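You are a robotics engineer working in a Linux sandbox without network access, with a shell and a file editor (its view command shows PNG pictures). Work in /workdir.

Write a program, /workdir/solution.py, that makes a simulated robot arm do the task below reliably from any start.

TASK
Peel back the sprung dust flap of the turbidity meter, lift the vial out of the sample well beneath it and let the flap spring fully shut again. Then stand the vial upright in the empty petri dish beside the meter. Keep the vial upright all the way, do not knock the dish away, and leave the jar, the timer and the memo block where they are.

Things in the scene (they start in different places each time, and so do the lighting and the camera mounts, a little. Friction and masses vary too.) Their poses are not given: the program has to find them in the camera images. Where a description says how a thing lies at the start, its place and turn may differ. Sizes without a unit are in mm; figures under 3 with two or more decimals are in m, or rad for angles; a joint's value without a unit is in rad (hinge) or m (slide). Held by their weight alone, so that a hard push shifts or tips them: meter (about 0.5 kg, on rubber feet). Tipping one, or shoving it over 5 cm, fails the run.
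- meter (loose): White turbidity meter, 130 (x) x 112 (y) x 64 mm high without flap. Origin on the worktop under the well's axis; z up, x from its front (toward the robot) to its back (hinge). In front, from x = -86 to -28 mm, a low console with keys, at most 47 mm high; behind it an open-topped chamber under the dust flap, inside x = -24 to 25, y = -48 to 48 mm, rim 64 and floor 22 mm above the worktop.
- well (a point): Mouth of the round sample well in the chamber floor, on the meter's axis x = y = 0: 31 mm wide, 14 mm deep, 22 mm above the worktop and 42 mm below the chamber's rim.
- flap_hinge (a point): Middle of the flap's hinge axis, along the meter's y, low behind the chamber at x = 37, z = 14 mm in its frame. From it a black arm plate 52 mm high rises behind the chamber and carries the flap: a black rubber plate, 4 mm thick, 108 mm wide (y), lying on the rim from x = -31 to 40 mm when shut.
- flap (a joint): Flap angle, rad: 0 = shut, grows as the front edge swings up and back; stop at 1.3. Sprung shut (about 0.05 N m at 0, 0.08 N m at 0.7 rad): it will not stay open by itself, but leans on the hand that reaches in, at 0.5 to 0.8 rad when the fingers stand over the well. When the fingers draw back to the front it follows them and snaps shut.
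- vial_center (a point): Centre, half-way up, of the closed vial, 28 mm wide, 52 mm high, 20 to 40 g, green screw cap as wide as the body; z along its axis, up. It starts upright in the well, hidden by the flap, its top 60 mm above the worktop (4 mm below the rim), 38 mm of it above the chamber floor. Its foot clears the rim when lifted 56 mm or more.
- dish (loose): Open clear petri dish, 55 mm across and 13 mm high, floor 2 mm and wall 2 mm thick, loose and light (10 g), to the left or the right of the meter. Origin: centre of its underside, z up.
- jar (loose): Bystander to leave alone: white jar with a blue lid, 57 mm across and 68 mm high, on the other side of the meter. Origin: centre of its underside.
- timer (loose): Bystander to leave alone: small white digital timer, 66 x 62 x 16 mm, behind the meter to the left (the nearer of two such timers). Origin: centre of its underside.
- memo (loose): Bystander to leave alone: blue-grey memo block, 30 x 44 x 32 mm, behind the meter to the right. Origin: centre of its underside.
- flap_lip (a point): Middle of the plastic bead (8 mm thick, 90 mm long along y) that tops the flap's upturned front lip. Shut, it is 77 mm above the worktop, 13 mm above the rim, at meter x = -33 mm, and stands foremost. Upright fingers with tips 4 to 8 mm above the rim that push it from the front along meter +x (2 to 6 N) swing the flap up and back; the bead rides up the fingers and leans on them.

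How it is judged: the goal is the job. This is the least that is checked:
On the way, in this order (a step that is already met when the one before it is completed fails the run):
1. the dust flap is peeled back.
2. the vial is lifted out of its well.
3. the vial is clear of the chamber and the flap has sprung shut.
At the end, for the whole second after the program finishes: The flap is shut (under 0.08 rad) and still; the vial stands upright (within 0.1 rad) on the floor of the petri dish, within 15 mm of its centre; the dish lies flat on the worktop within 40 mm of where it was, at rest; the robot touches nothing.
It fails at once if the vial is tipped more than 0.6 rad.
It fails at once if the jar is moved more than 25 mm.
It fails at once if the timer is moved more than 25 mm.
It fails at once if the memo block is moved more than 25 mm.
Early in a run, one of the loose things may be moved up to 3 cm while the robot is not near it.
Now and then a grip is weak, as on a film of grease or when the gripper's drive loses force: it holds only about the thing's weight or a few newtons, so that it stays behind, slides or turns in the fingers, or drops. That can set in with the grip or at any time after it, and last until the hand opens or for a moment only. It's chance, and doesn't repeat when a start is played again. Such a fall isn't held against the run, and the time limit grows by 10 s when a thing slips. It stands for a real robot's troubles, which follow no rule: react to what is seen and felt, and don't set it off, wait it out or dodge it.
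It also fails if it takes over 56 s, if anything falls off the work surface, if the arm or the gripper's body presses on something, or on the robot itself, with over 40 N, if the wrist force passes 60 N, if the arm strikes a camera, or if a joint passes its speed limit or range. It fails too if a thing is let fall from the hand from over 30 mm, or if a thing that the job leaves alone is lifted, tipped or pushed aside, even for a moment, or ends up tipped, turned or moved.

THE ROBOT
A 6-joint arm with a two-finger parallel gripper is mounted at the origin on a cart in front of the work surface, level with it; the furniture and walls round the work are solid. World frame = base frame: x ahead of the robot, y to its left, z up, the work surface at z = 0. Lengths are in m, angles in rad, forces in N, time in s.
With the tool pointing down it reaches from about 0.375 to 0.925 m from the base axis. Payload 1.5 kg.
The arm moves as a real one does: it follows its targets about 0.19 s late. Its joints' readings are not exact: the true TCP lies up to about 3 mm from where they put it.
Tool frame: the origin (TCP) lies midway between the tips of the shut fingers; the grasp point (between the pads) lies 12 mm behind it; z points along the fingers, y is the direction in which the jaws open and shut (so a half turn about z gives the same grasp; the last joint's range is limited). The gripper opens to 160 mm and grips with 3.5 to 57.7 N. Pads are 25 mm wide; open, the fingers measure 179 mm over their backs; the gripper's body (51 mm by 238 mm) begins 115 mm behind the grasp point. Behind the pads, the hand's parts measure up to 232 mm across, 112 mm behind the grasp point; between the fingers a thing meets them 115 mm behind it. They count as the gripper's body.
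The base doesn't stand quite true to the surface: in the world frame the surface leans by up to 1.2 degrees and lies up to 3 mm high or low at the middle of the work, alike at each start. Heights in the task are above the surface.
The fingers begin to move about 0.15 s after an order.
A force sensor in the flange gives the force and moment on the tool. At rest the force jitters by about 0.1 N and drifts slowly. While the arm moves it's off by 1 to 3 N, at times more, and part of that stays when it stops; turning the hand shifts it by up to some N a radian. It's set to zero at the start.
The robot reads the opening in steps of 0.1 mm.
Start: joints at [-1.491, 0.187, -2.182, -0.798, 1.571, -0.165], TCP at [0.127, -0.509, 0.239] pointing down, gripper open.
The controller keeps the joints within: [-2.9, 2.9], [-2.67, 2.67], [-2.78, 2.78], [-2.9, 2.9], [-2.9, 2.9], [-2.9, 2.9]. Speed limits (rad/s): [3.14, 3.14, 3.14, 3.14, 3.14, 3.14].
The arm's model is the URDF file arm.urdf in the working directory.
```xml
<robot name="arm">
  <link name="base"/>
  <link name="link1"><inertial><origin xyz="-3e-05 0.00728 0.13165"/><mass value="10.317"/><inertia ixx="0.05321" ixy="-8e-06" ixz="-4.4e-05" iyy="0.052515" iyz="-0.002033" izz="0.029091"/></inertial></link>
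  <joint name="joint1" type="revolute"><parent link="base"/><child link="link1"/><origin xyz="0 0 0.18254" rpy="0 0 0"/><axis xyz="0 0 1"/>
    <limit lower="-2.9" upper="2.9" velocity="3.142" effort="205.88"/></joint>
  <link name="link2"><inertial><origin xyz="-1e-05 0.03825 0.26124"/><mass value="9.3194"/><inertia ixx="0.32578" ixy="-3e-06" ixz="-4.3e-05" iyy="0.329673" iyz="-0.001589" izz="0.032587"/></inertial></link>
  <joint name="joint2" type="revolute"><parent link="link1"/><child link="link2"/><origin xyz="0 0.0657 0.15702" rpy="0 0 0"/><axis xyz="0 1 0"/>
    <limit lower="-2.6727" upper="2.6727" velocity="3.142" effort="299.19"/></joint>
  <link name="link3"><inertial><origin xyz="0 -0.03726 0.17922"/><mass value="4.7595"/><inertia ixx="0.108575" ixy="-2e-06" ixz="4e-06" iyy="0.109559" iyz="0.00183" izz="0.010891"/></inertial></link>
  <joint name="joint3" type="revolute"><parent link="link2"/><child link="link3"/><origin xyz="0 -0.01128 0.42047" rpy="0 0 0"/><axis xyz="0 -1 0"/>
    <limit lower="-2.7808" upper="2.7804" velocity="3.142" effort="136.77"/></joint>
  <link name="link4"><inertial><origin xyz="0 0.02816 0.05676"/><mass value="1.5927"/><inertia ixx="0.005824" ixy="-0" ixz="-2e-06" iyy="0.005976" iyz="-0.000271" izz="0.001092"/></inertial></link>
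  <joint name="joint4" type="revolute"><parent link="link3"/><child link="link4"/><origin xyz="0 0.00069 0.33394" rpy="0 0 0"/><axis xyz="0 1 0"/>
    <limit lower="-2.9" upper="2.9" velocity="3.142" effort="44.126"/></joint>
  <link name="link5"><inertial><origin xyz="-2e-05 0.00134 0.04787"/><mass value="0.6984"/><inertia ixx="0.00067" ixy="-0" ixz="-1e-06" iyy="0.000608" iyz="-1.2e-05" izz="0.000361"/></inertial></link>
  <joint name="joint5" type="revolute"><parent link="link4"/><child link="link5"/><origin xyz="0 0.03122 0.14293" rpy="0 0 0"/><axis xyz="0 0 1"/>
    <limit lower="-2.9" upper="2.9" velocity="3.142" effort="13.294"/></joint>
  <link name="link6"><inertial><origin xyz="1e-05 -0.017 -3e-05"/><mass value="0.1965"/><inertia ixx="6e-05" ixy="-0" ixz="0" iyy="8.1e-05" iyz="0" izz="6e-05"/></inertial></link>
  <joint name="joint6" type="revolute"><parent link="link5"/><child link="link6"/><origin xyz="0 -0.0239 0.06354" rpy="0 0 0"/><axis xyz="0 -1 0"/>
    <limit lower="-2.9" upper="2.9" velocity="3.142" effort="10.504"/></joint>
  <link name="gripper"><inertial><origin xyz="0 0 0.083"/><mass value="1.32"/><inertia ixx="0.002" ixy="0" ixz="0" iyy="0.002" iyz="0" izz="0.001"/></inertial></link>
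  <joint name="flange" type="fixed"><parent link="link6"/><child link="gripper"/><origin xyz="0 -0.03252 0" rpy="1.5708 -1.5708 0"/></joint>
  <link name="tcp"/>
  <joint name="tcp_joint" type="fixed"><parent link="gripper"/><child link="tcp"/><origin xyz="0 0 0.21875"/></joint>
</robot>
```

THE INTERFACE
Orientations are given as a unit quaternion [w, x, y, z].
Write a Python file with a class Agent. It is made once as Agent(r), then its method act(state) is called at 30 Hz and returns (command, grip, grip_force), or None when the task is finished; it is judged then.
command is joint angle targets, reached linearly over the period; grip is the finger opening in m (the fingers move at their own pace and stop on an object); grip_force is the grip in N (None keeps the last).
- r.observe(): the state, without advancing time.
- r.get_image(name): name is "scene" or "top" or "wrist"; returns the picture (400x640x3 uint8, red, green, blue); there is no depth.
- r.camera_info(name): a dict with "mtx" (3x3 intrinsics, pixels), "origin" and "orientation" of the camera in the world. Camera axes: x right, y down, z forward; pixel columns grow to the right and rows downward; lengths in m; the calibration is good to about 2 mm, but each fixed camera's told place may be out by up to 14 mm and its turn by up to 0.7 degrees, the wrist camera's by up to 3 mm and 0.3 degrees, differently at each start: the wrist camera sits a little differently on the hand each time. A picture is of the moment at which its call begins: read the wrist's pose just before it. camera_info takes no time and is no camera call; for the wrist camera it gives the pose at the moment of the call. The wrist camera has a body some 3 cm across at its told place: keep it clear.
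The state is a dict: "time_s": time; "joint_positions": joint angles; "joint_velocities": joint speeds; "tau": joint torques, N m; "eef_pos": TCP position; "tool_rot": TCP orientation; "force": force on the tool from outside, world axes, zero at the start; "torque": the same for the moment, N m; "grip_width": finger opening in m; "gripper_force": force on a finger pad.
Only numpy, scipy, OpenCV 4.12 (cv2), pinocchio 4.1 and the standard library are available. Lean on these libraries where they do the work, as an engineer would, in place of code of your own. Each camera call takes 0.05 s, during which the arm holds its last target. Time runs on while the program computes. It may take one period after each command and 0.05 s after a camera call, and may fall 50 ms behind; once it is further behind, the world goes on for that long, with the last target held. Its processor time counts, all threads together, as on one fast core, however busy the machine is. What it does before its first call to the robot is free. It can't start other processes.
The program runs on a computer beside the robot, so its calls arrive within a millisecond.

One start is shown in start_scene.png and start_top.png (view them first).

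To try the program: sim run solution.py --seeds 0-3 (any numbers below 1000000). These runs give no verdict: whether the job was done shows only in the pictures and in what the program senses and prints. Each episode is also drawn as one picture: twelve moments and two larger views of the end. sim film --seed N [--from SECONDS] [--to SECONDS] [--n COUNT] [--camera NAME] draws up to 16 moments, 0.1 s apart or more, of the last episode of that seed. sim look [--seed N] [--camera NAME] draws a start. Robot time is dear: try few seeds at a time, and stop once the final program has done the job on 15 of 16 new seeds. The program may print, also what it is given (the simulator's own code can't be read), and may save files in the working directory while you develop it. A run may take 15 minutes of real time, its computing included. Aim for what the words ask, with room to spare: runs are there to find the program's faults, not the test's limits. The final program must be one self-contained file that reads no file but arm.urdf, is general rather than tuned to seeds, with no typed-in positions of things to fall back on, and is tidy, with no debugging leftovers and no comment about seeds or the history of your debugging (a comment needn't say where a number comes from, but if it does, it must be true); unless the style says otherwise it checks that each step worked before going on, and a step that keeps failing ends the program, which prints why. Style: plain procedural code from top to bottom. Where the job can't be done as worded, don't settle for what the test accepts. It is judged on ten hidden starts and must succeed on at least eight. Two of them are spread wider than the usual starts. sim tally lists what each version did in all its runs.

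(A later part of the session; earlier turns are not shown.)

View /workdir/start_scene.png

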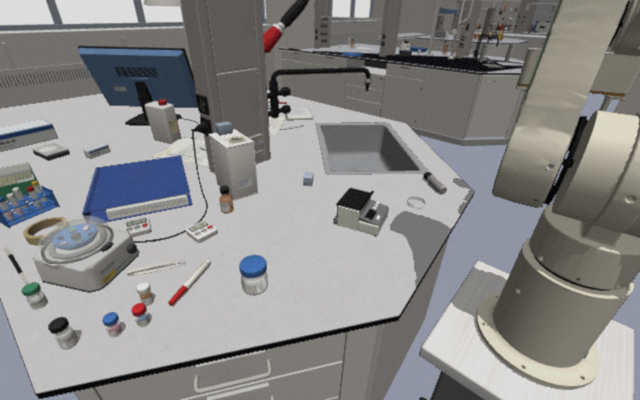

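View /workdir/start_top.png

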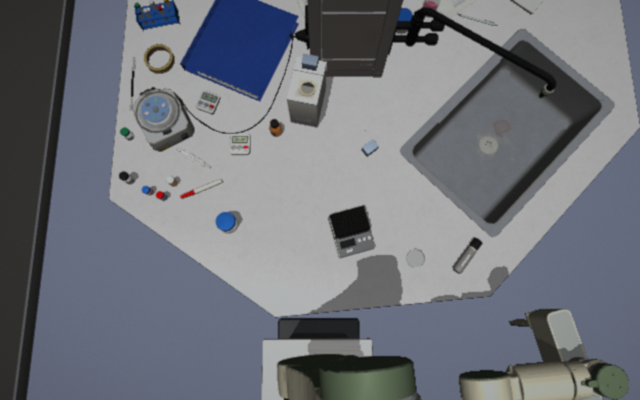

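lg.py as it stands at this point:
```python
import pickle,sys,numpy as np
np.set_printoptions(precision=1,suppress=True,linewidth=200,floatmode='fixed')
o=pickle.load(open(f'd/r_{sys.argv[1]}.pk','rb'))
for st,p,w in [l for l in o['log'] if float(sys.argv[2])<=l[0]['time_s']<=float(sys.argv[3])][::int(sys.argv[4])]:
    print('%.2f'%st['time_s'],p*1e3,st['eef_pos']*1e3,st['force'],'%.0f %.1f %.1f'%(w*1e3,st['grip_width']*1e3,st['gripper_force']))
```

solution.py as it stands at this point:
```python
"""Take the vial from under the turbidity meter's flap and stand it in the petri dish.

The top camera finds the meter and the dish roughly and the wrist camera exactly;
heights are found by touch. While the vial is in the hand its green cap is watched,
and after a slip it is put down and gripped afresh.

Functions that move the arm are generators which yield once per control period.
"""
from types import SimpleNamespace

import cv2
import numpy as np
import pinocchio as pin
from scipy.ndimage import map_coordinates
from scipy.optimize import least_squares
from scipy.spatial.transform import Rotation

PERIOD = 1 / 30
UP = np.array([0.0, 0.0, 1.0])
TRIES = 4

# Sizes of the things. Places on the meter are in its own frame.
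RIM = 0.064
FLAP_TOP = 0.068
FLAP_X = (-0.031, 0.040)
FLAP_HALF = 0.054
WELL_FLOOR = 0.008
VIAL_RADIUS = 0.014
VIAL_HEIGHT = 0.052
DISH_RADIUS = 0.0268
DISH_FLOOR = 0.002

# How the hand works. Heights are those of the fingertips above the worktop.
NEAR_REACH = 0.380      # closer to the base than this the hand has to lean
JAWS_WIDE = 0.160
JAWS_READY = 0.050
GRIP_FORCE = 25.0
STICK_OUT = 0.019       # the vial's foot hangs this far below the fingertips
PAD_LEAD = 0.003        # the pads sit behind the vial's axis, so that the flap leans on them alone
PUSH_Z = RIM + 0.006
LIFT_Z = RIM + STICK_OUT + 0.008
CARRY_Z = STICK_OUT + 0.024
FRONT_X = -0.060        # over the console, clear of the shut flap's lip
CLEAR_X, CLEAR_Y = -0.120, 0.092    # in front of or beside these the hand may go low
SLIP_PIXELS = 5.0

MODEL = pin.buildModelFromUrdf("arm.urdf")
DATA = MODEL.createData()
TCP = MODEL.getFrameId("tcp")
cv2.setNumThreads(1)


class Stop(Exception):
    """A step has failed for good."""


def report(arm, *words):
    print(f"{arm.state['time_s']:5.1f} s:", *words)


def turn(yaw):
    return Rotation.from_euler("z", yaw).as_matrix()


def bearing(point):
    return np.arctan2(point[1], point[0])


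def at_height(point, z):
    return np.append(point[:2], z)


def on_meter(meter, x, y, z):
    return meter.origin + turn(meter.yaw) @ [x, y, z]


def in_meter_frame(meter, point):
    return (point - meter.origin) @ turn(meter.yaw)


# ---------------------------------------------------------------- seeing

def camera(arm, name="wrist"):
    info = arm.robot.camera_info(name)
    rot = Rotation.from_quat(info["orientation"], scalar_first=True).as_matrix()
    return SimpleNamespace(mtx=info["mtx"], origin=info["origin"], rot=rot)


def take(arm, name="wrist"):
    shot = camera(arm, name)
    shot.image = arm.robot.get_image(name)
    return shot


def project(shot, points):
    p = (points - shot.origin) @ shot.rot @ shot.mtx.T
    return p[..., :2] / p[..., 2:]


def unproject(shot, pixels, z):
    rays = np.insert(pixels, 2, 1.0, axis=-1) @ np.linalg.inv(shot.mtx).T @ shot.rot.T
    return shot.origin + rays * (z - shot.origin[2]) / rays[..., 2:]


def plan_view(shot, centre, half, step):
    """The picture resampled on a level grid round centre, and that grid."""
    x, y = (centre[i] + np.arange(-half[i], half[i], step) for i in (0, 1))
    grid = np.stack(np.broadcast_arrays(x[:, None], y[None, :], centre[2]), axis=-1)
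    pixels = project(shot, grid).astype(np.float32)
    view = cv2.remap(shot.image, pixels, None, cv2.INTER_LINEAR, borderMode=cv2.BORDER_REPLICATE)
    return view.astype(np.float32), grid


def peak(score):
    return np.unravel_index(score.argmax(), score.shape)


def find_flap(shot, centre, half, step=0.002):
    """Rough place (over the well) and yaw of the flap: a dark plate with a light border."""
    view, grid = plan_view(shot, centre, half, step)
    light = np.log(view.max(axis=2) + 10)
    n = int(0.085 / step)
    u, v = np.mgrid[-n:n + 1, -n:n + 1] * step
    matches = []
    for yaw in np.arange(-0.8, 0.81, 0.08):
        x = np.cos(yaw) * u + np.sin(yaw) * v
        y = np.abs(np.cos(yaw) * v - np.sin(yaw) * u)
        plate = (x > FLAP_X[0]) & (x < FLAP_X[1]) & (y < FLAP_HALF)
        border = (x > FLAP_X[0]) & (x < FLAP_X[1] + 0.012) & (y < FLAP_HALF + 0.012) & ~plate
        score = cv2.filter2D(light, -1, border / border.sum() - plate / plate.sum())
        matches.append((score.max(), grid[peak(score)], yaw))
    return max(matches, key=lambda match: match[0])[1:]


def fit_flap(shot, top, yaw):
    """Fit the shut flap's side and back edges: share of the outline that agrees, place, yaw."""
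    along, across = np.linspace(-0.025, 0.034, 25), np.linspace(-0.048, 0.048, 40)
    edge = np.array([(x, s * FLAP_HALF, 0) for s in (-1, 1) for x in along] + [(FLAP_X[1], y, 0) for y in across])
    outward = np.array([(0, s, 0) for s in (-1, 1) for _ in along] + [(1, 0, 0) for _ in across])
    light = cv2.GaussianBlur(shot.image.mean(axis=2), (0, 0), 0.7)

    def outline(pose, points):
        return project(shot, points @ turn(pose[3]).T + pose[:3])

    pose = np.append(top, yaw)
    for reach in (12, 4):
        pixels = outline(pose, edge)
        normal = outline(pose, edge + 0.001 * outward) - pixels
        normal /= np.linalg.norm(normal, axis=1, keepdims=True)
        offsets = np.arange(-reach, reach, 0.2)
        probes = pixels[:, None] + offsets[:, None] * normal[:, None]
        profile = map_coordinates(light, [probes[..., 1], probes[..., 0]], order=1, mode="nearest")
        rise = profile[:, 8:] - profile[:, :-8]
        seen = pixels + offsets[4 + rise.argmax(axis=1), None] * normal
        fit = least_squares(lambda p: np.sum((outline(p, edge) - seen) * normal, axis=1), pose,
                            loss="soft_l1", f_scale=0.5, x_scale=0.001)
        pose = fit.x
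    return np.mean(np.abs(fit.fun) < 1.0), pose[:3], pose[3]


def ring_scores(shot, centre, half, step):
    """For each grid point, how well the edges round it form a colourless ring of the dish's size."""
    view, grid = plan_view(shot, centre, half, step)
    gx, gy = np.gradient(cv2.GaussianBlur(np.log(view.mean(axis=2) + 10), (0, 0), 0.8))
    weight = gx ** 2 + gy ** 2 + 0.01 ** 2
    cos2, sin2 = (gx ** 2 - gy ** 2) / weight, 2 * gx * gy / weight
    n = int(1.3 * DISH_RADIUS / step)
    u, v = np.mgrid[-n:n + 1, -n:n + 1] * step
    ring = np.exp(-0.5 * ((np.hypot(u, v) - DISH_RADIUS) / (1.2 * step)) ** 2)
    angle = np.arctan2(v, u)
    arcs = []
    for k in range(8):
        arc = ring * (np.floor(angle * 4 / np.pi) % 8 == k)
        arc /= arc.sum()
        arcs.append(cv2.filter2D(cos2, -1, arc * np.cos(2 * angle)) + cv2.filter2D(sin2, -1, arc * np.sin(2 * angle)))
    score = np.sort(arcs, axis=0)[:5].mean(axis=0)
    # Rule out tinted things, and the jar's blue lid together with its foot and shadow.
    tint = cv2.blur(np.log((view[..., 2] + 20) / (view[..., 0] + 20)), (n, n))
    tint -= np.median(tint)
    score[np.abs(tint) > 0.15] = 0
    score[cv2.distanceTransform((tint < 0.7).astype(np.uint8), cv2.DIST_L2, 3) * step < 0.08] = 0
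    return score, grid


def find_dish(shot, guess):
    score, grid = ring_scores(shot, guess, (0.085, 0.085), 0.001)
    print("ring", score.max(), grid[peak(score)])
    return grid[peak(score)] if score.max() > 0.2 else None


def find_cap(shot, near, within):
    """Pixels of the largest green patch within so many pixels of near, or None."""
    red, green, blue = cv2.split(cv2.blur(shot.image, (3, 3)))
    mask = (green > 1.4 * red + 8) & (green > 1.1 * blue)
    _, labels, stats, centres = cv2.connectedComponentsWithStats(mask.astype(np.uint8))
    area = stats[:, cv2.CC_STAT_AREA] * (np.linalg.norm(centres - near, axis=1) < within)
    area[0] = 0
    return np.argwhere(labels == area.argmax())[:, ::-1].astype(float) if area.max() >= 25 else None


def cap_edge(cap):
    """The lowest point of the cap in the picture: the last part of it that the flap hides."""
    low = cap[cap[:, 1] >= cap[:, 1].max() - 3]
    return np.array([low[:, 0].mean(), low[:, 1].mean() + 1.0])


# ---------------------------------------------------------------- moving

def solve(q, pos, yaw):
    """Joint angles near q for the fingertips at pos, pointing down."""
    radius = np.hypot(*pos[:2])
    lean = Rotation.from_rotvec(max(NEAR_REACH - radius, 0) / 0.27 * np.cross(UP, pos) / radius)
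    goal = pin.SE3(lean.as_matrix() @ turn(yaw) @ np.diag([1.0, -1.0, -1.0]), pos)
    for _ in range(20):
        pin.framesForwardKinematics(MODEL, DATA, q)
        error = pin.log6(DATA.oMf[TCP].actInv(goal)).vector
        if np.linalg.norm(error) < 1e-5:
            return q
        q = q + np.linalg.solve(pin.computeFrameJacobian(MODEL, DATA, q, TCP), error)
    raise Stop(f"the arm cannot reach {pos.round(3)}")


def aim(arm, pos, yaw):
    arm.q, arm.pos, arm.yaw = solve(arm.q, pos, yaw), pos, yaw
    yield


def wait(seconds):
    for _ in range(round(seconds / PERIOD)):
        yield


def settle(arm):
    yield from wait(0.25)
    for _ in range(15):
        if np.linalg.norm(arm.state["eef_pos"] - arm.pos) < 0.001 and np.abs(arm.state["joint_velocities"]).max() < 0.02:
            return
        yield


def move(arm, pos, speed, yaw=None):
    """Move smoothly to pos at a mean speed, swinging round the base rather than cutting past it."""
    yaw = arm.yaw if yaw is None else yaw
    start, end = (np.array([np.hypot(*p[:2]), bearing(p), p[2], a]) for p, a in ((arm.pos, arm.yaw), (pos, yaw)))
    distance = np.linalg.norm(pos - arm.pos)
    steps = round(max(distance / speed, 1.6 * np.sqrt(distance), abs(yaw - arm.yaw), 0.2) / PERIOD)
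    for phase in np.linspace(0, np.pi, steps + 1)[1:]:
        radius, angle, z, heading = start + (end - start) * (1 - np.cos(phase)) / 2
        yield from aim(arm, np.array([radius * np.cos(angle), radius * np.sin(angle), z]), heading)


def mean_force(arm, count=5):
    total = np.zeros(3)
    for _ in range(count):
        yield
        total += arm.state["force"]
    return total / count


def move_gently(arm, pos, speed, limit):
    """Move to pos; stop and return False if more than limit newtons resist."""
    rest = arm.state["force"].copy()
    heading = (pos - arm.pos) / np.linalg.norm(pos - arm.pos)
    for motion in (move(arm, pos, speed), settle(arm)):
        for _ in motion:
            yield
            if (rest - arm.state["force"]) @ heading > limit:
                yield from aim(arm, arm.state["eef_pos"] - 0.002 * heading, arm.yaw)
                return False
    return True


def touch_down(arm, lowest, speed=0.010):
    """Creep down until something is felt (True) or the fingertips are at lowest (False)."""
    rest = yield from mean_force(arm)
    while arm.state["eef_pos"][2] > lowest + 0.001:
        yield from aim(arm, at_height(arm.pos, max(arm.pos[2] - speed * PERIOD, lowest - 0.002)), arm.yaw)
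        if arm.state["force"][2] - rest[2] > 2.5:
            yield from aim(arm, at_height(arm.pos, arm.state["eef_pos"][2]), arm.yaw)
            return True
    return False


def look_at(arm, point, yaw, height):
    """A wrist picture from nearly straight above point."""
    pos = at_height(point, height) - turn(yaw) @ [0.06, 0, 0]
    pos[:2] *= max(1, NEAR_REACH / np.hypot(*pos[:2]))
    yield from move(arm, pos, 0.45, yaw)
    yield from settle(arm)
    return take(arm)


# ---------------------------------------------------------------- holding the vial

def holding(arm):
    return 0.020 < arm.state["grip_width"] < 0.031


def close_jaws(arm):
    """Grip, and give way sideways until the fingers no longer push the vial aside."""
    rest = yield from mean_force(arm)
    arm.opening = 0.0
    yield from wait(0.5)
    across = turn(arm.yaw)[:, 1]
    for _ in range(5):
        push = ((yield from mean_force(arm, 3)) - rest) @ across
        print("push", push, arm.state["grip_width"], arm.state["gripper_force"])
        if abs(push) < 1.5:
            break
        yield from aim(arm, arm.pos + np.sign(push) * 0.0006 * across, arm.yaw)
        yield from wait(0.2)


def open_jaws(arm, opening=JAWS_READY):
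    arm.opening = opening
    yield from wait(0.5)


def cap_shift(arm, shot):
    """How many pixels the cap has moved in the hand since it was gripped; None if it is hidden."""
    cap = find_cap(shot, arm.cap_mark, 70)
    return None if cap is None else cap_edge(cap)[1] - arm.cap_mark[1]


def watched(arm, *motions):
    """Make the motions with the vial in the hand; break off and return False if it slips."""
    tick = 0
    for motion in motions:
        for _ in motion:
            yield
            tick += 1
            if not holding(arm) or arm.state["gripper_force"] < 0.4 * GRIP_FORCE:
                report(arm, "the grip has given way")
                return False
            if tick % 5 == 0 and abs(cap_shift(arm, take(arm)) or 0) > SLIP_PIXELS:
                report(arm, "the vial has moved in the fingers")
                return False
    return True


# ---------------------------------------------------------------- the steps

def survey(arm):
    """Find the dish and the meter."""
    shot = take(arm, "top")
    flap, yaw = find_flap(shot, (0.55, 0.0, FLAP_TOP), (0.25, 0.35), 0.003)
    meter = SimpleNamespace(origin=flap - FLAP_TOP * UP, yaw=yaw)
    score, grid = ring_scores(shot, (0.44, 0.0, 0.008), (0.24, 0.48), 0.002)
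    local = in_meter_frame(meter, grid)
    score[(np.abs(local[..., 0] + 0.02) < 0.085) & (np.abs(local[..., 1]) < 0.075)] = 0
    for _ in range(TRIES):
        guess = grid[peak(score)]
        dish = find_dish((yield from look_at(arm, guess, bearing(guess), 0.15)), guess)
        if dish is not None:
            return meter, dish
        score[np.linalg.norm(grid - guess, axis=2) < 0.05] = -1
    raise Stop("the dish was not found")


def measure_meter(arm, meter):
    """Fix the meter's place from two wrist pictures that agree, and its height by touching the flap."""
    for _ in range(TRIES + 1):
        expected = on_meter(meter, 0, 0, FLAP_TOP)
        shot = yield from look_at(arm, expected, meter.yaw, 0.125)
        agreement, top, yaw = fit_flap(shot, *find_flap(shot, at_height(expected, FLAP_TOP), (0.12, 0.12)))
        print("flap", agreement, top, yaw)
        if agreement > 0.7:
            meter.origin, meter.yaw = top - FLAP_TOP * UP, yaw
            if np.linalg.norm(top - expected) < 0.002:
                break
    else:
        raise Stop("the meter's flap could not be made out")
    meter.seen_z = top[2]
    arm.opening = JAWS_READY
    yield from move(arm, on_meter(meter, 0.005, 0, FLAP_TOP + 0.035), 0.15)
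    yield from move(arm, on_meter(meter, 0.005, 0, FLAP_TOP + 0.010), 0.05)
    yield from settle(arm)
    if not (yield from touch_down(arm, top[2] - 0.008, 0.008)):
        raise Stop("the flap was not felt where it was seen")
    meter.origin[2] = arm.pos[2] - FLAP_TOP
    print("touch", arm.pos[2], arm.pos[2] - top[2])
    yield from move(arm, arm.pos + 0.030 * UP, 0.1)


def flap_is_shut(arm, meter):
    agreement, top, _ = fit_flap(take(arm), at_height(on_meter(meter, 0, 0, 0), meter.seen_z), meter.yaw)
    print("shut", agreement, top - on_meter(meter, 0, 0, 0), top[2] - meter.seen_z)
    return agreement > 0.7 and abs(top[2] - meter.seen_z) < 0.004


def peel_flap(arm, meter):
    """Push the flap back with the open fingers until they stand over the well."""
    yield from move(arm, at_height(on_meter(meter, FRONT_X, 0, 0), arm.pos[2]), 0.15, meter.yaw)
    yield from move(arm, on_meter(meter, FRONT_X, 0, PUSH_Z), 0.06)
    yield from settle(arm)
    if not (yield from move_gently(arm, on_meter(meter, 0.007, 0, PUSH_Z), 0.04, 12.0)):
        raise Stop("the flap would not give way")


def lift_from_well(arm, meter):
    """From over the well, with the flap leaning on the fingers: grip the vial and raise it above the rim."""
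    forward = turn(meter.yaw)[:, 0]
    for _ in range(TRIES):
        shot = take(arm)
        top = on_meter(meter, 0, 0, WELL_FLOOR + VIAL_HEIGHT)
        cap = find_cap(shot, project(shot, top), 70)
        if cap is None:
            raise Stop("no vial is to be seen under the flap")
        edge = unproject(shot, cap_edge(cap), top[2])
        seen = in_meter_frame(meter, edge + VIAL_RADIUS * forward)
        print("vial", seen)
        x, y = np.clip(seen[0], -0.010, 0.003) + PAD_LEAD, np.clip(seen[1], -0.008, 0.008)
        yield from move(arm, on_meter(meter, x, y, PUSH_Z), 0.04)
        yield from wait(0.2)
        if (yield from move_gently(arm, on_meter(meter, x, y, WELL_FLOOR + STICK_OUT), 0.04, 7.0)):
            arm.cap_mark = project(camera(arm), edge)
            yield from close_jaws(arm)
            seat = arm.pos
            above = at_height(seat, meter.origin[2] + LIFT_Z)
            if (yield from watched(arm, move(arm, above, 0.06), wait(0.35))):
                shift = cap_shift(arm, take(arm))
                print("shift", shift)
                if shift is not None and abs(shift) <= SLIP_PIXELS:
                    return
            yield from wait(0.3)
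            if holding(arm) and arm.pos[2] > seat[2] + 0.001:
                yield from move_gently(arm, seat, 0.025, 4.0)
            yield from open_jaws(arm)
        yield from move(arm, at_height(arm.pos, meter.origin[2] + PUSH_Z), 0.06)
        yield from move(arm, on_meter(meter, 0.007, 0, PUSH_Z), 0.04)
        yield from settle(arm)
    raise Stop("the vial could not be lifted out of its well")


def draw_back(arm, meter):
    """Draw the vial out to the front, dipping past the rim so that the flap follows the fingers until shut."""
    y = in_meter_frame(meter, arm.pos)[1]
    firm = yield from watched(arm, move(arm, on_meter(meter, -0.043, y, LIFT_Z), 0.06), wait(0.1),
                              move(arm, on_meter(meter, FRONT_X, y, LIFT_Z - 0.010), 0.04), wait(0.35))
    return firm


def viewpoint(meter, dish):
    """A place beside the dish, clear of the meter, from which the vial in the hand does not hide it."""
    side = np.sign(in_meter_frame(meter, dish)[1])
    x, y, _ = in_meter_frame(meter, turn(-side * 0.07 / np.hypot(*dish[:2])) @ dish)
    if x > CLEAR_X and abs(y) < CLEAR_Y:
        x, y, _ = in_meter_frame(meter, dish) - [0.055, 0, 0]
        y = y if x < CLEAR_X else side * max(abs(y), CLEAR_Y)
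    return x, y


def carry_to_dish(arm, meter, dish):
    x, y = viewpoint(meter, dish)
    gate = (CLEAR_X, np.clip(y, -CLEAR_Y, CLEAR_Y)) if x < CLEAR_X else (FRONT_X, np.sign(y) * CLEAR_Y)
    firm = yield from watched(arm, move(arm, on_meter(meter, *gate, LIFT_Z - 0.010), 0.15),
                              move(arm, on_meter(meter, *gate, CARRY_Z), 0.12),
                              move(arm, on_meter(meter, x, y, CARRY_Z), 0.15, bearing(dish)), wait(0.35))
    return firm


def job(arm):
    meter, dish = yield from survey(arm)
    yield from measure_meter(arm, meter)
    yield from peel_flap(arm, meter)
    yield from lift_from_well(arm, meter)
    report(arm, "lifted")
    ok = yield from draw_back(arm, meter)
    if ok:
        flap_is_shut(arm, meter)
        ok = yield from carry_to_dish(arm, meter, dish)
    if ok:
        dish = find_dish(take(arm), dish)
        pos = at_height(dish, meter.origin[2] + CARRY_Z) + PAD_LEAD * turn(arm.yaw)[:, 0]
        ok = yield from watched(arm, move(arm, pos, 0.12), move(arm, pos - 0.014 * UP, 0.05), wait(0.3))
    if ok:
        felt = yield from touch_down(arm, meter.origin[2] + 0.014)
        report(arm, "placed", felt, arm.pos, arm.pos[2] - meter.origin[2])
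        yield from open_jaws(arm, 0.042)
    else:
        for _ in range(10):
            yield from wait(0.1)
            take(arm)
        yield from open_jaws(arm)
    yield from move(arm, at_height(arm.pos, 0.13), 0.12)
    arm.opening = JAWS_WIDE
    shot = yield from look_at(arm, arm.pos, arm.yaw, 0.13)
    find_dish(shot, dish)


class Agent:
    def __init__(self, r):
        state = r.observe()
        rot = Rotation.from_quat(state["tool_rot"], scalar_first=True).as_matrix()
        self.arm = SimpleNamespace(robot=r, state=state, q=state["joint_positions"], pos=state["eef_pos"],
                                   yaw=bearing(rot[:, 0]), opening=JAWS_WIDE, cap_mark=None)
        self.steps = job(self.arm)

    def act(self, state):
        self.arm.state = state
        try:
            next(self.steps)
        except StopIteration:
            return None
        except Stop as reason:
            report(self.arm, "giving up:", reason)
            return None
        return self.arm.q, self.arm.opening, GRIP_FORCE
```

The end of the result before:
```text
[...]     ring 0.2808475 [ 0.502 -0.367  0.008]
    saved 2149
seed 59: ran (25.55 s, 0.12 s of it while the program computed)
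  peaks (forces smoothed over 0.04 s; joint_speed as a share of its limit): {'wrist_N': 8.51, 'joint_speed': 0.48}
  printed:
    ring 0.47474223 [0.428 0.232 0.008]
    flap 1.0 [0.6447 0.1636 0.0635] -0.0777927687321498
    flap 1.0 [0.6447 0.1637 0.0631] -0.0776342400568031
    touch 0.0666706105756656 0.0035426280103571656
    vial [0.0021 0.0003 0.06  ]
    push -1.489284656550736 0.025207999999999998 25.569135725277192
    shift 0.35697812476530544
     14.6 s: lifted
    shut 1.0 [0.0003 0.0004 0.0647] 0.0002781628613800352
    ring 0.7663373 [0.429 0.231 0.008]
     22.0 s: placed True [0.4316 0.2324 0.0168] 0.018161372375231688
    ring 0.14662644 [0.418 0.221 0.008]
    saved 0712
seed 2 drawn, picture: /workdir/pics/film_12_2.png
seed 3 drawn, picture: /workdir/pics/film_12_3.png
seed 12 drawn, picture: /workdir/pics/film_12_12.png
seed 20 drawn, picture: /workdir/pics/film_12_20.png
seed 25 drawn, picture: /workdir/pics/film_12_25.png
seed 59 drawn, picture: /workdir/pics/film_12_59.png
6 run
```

```bash
cd /workdir; python3 lg.py 2149 11.9 14.5 2; cat > t5.py <<'E'
import pickle,cv2,numpy as np
ims=[]
for k,idx in [('1933',[3,-1]),('5450',[1,-1]),('0712',[1,-1]),('8703',[-1]),('4337',[3]),('2149',[-1])]:
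    o=pickle.load(open(f'd/r_{k}.pk','rb'))
    for i in idx: ims.append(cv2.resize(o['shots'][i]['image'][30:280,140:460,::-1],None,fx=2,fy=2))
cv2.imwrite('m.png',np.vstack([np.hstack(ims[i:i+3]) for i in (0,3,6)]))
E
python3 t5.py
```

View /workdir/m.png

```text
11.91 [476.7 -16.2  25.6] [476.9 -16.2  26.1] [-0.8  0.2  1.6] 50 50.0 0.6
11.97 [476.7 -16.2  25.6] [477.0 -16.3  26.1] [-0.7  0.1  1.7] 50 50.0 0.6
12.04 [476.7 -16.2  25.6] [477.0 -16.3  26.1] [-0.9  0.2  1.5] 50 50.0 0.6
12.11 [476.7 -16.2  25.6] [477.0 -16.3  26.0] [-0.9  0.1  1.4] 0 50.0 0.6
12.18 [476.7 -16.2  25.6] [476.9 -16.3  25.9] [-0.8  0.1  1.3] 0 50.0 0.6
12.24 [476.7 -16.2  25.6] [476.9 -16.3  25.9] [-0.6  0.2  1.6] 0 50.0 0.6
12.31 [476.7 -16.2  25.6] [476.7 -16.3  25.7] [-0.7 -0.2  0.2] 0 45.6 0.5
12.38 [476.7 -16.2  25.6] [476.7 -16.3  25.6] [-0.6 -0.4  0.0] 0 34.4 0.4
12.44 [476.7 -16.2  25.6] [476.7 -17.1  25.7] [ 0.1 -0.7  0.0] 0 25.9 25.4
12.51 [476.7 -16.2  25.6] [476.7 -17.1  25.7] [-0.3 -1.5  0.5] 0 25.9 25.4
12.57 [476.7 -16.2  25.6] [476.7 -17.1  25.7] [-0.4 -1.7  0.2] 0 25.9 25.4
12.64 [476.7 -16.2  25.6] [476.7 -17.3  25.8] [-0.9 -2.5  0.7] 0 25.1 8.2
12.71 [476.7 -16.8  25.6] [476.8 -16.4  25.6] [-0.7 -1.3  0.0] 0 26.3 1.3
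12.78 [476.7 -16.8  25.6] [476.9 -15.9  25.7] [-0.6 -0.3  0.6] 0 26.9 0.9
12.84 [476.7 -16.8  25.6] [476.8 -16.0  25.6] [-0.5 -0.9  0.4] 0 26.9 0.8
12.91 [476.7 -16.8  25.6] [476.9 -15.9  25.6] [-0.6 -0.2  0.4] 0 26.9 0.7
12.97 [476.7 -16.8  25.6] [476.8 -16.0  25.6] [-0.4 -0.3  0.1] 0 26.9 0.7
13.04 [476.7 -16.8  25.8] [476.8 -16.2  25.6] [-0.5 -0.2  0.3] 0 26.7 0.7
13.11 [476.7 -16.8  25.8] [476.8 -16.3  25.6] [-0.6 -0.3  0.2] 0 26.6 0.7
13.18 [476.7 -16.8  25.8] [476.8 -16.4  25.6] [-0.5  0.0  0.1] 0 26.4 0.7
13.24 [476.7 -16.8  25.8] [476.8 -16.5  25.6] [-0.6 -0.0  0.2] 0 26.3 0.7
13.31 [476.7 -16.8  25.8] [476.8 -16.6  25.6] [-0.6 -0.4 -0.1] 0 26.3 0.7
13.38 [476.7 -16.8  25.8] [476.8 -16.7  25.6] [-0.4 -0.3  0.0] 50 26.2 0.7
13.44 [476.7 -16.8  25.8] [476.7 -16.7  25.6] [-0.4 -0.1 -0.1] 50 26.2 0.7
13.51 [476.7 -16.8  25.8] [476.7 -16.7  25.6] [-0.5 -0.3 -0.1] 50 26.2 0.7
13.57 [476.7 -16.8  25.8] [476.7 -16.7  25.6] [-0.5 -0.0  0.1] 50 30.6 0.4
13.64 [476.7 -16.8  25.8] [476.7 -16.7  25.6] [-0.7 -0.3 -0.1] 50 41.8 0.4
13.71 [476.7 -16.8  25.8] [476.7 -16.7  25.6] [-0.4 -0.1  0.1] 50 48.0 0.4
13.78 [476.7 -16.8  25.8] [476.7 -16.7  25.6] [-0.6 -0.1  0.0] 50 49.5 0.4
13.84 [476.7 -16.8  25.8] [476.7 -16.7  25.6] [-0.4 -0.1 -0.2] 50 49.9 0.4
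13.91 [476.7 -16.8  26.7] [476.8 -16.7  25.7] [-0.2  0.1 -0.5] 50 50.0 0.4
13.97 [476.7 -16.8  29.5] [476.8 -16.8  25.8] [-0.7  0.2 -0.9] 50 50.0 0.4
14.04 [476.7 -16.8  33.9] [476.8 -16.8  26.1] [-0.6  0.2 -0.9] 50 50.0 0.4
14.11 [476.7 -16.8  39.4] [476.5 -16.8  27.1] [-0.8 -0.2 -1.5] 50 50.0 0.4
14.18 [476.7 -16.8  45.6] [476.2 -16.7  29.7] [-0.8 -0.1 -2.0] 50 50.0 0.4
14.24 [476.7 -16.8  52.0] [476.2 -16.7  33.9] [-0.3  1.0 -1.3] 50 50.0 0.4
14.31 [476.7 -16.8  57.9] [476.5 -16.7  39.3] [-0.4  1.0 -1.0] 50 50.0 0.4
14.38 [476.7 -16.8  62.9] [476.8 -16.8  45.5] [ 0.1 -0.2 -0.4] 50 50.0 0.4
14.44 [476.7 -16.8  66.5] [477.0 -16.8  51.7] [-0.3  0.1 -0.8] 50 50.0 0.4
```

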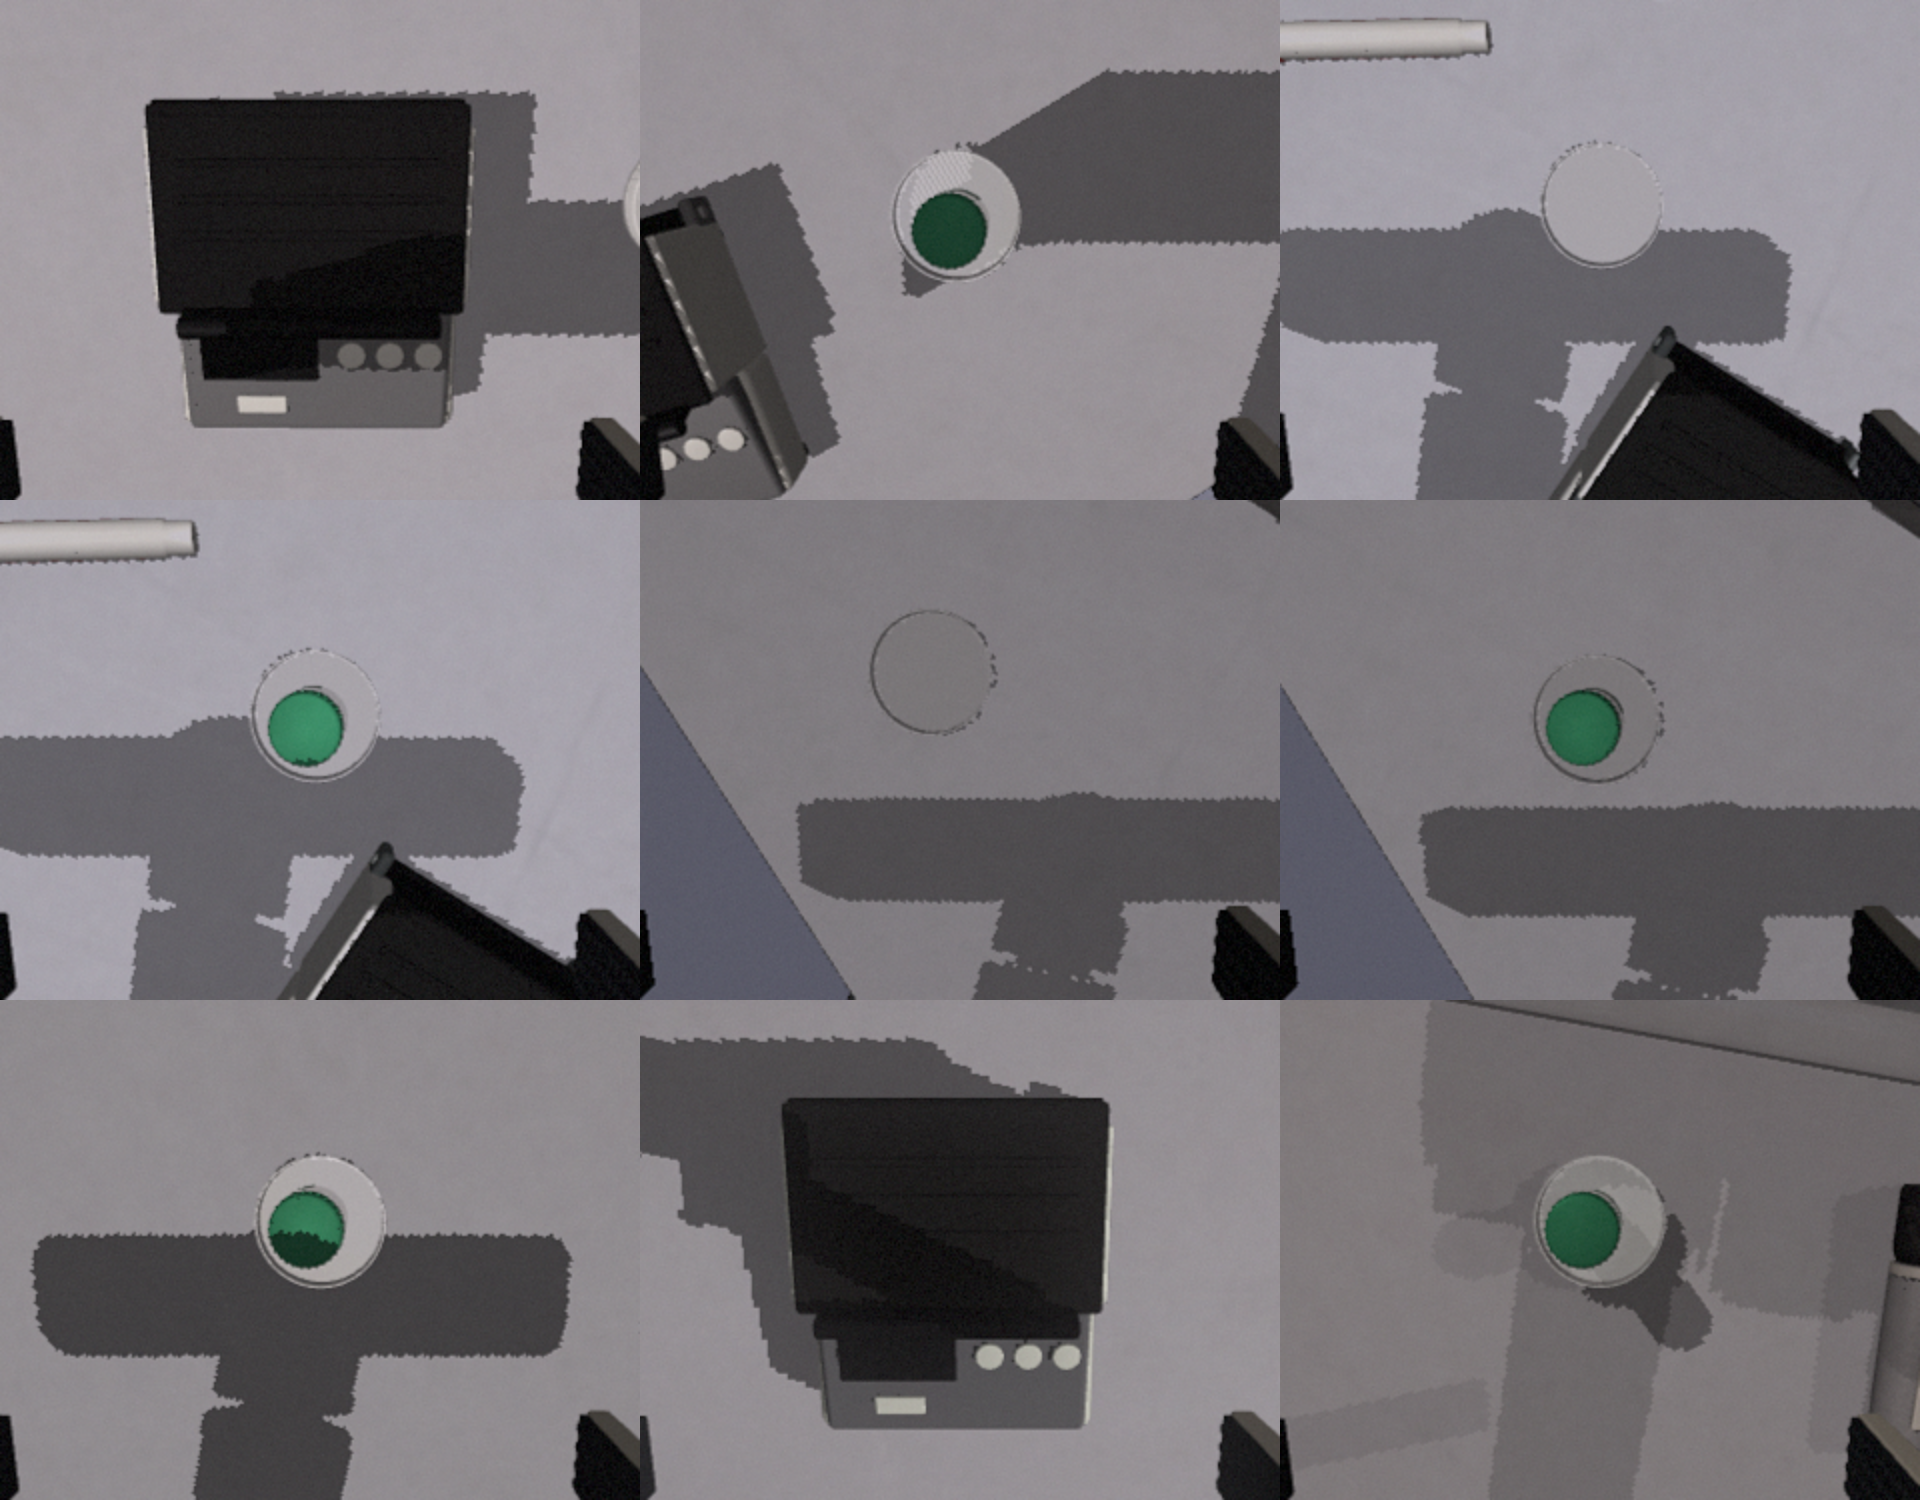

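```bash
cd /workdir; cat > t6.py <<'E'
import pickle,cv2,numpy as np,glob,re
np.set_printoptions(precision=4,suppress=True,linewidth=200)
src=open('solution.py').read()
def variant(*subs):
    s=src
    for a,b in subs:
        assert a in s,a
        s=s.replace(a,b)
    g={}; exec(s,g); return g
from types import SimpleNamespace as N
runs={f:pickle.load(open(f,'rb')) for f in sorted(glob.glob('d/r_*'))}
A=variant(); B=variant(("cv2.GaussianBlur(shot.image.mean(axis=2), (0, 0), 0.7)","np.log(cv2.GaussianBlur(shot.image.mean(axis=2), (0, 0), 0.7)+30)"))
for f,o in runs.items():
    s=N(**o['shots'][3]); c=s.origin*[1,1,0]+[0,0,.068]
    print(f,*[g['fit_flap'](s,*g['find_flap'](s,c,(.12,.12))) for g in (A,B)])
for fl,sig,step in [(0.01,0.8,0.001),(0.005,0.8,0.001),(0.003,0.8,0.001),(0.005,0.8,0.0007),(0.003,1.0,0.0007)]:
    G=variant(("0.01 ** 2",f"{fl} ** 2"),("+ 10), (0, 0), 0.8)",f"+ 10), (0, 0), {sig})"),("score[np.abs(tint) > 0.15] = 0",""))
    out=[]
    for f,o in runs.items():
        r=[]
        for i in (1,-1):
            s=N(**o['shots'][i]); sc,g=G['ring_scores'](s,s.origin*[1,1,0]+[-.02,0,.008],(.085,.085),step)
            p=G['peak'](sc); r+=[sc[p],sc[np.linalg.norm(g-g[p],axis=2)>0.02].max()]
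        out.append(r)
    print(fl,sig,step); print(np.array(out).T.round(2))
o=pickle.load(open('d/p1_436_-8.pk','rb'))
cv2.imwrite('m.png',np.hstack([cv2.resize((255*(im[:,:,::-1]/255.)**.6).astype('u1'),None,fx=4,fy=4,interpolation=cv2.INTER_CUBIC) for im in (o['w2']['im'][60:280,410:640],o['w3']['im'][60:280,0:230])]))
E
python3 t6.py
```

View /workdir/m.png

```text
d/r_0712.pk (np.float64(1.0), array([0.6447, 0.1637, 0.0632]), np.float64(-0.07765783681272805)) (np.float64(1.0), array([0.6446, 0.1638, 0.0622]), np.float64(-0.0777178124095525))
d/r_1933.pk (np.float64(0.8333333333333334), array([ 0.4572, -0.1012,  0.0637]), np.float64(-0.23855302638584724)) (np.float64(1.0), array([ 0.4566, -0.101 ,  0.0629]), np.float64(-0.2508606825466217))
d/r_2149.pk (np.float64(1.0), array([ 0.4718, -0.0151,  0.0644]), np.float64(-0.08201537754140552)) (np.float64(1.0), array([ 0.4717, -0.015 ,  0.0633]), np.float64(-0.0802798379772975))
d/r_2722.pk (np.float64(1.0), array([ 0.4537, -0.0094,  0.0625]), np.float64(-0.2865290934405241)) (np.float64(1.0), array([ 0.4536, -0.0094,  0.0615]), np.float64(-0.2876030564108392))
d/r_4337.pk (np.float64(1.0), array([ 0.4546, -0.0912,  0.0654]), np.float64(0.009853774413652235)) (np.float64(1.0), array([ 0.4545, -0.0911,  0.0646]), np.float64(0.00915070645246675))
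d/r_5450.pk (np.float64(1.0), array([0.4876, 0.1329, 0.0648]), np.float64(-0.19837660005559338)) (np.float64(1.0), array([0.4875, 0.133 , 0.0637]), np.float64(-0.1979436528474979))
d/r_8703.pk (np.float64(1.0), array([ 0.5919, -0.0676,  0.0658]), np.float64(0.04688009436253856)) (np.float64(1.0), array([ 0.5917, -0.0676,  0.0649]), np.float64(0.0457678800095632))
0.01 0.8 0.001
[[0.47 0.58 0.71 0.61 0.56 0.28 0.64]
 [0.05 0.12 0.14 0.05 0.06 0.1  0.09]
 [0.4  0.58 0.72 0.63 0.56 0.33 0.64]
 [0.06 0.07 0.17 0.06 0.08 0.16 0.08]]
0.005 0.8 0.001
[[0.54 0.61 0.74 0.66 0.62 0.33 0.67]
 [0.09 0.13 0.16 0.07 0.09 0.1  0.11]
 [0.44 0.61 0.74 0.68 0.61 0.38 0.66]
 [0.07 0.07 0.19 0.08 0.08 0.16 0.1 ]]
0.003 0.8 0.001
[[0.56 0.62 0.75 0.68 0.64 0.35 0.68]
 [0.11 0.13 0.17 0.08 0.14 0.1  0.12]
 [0.46 0.61 0.74 0.69 0.63 0.4  0.67]
 [0.09 0.09 0.18 0.09 0.12 0.16 0.11]]
0.005 0.8 0.0007
[[0.53 0.65 0.78 0.65 0.65 0.34 0.71]
 [0.08 0.12 0.1  0.06 0.07 0.1  0.1 ]
 [0.42 0.65 0.79 0.68 0.64 0.41 0.67]
 [0.08 0.07 0.13 0.04 0.07 0.15 0.1 ]]
0.003 1.0 0.0007
[[0.58 0.68 0.81 0.7  0.69 0.37 0.75]
 [0.1  0.14 0.17 0.08 0.08 0.1  0.11]
 [0.46 0.66 0.81 0.71 0.67 0.44 0.71]
 [0.11 0.09 0.16 0.06 0.08 0.16 0.11]]
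```

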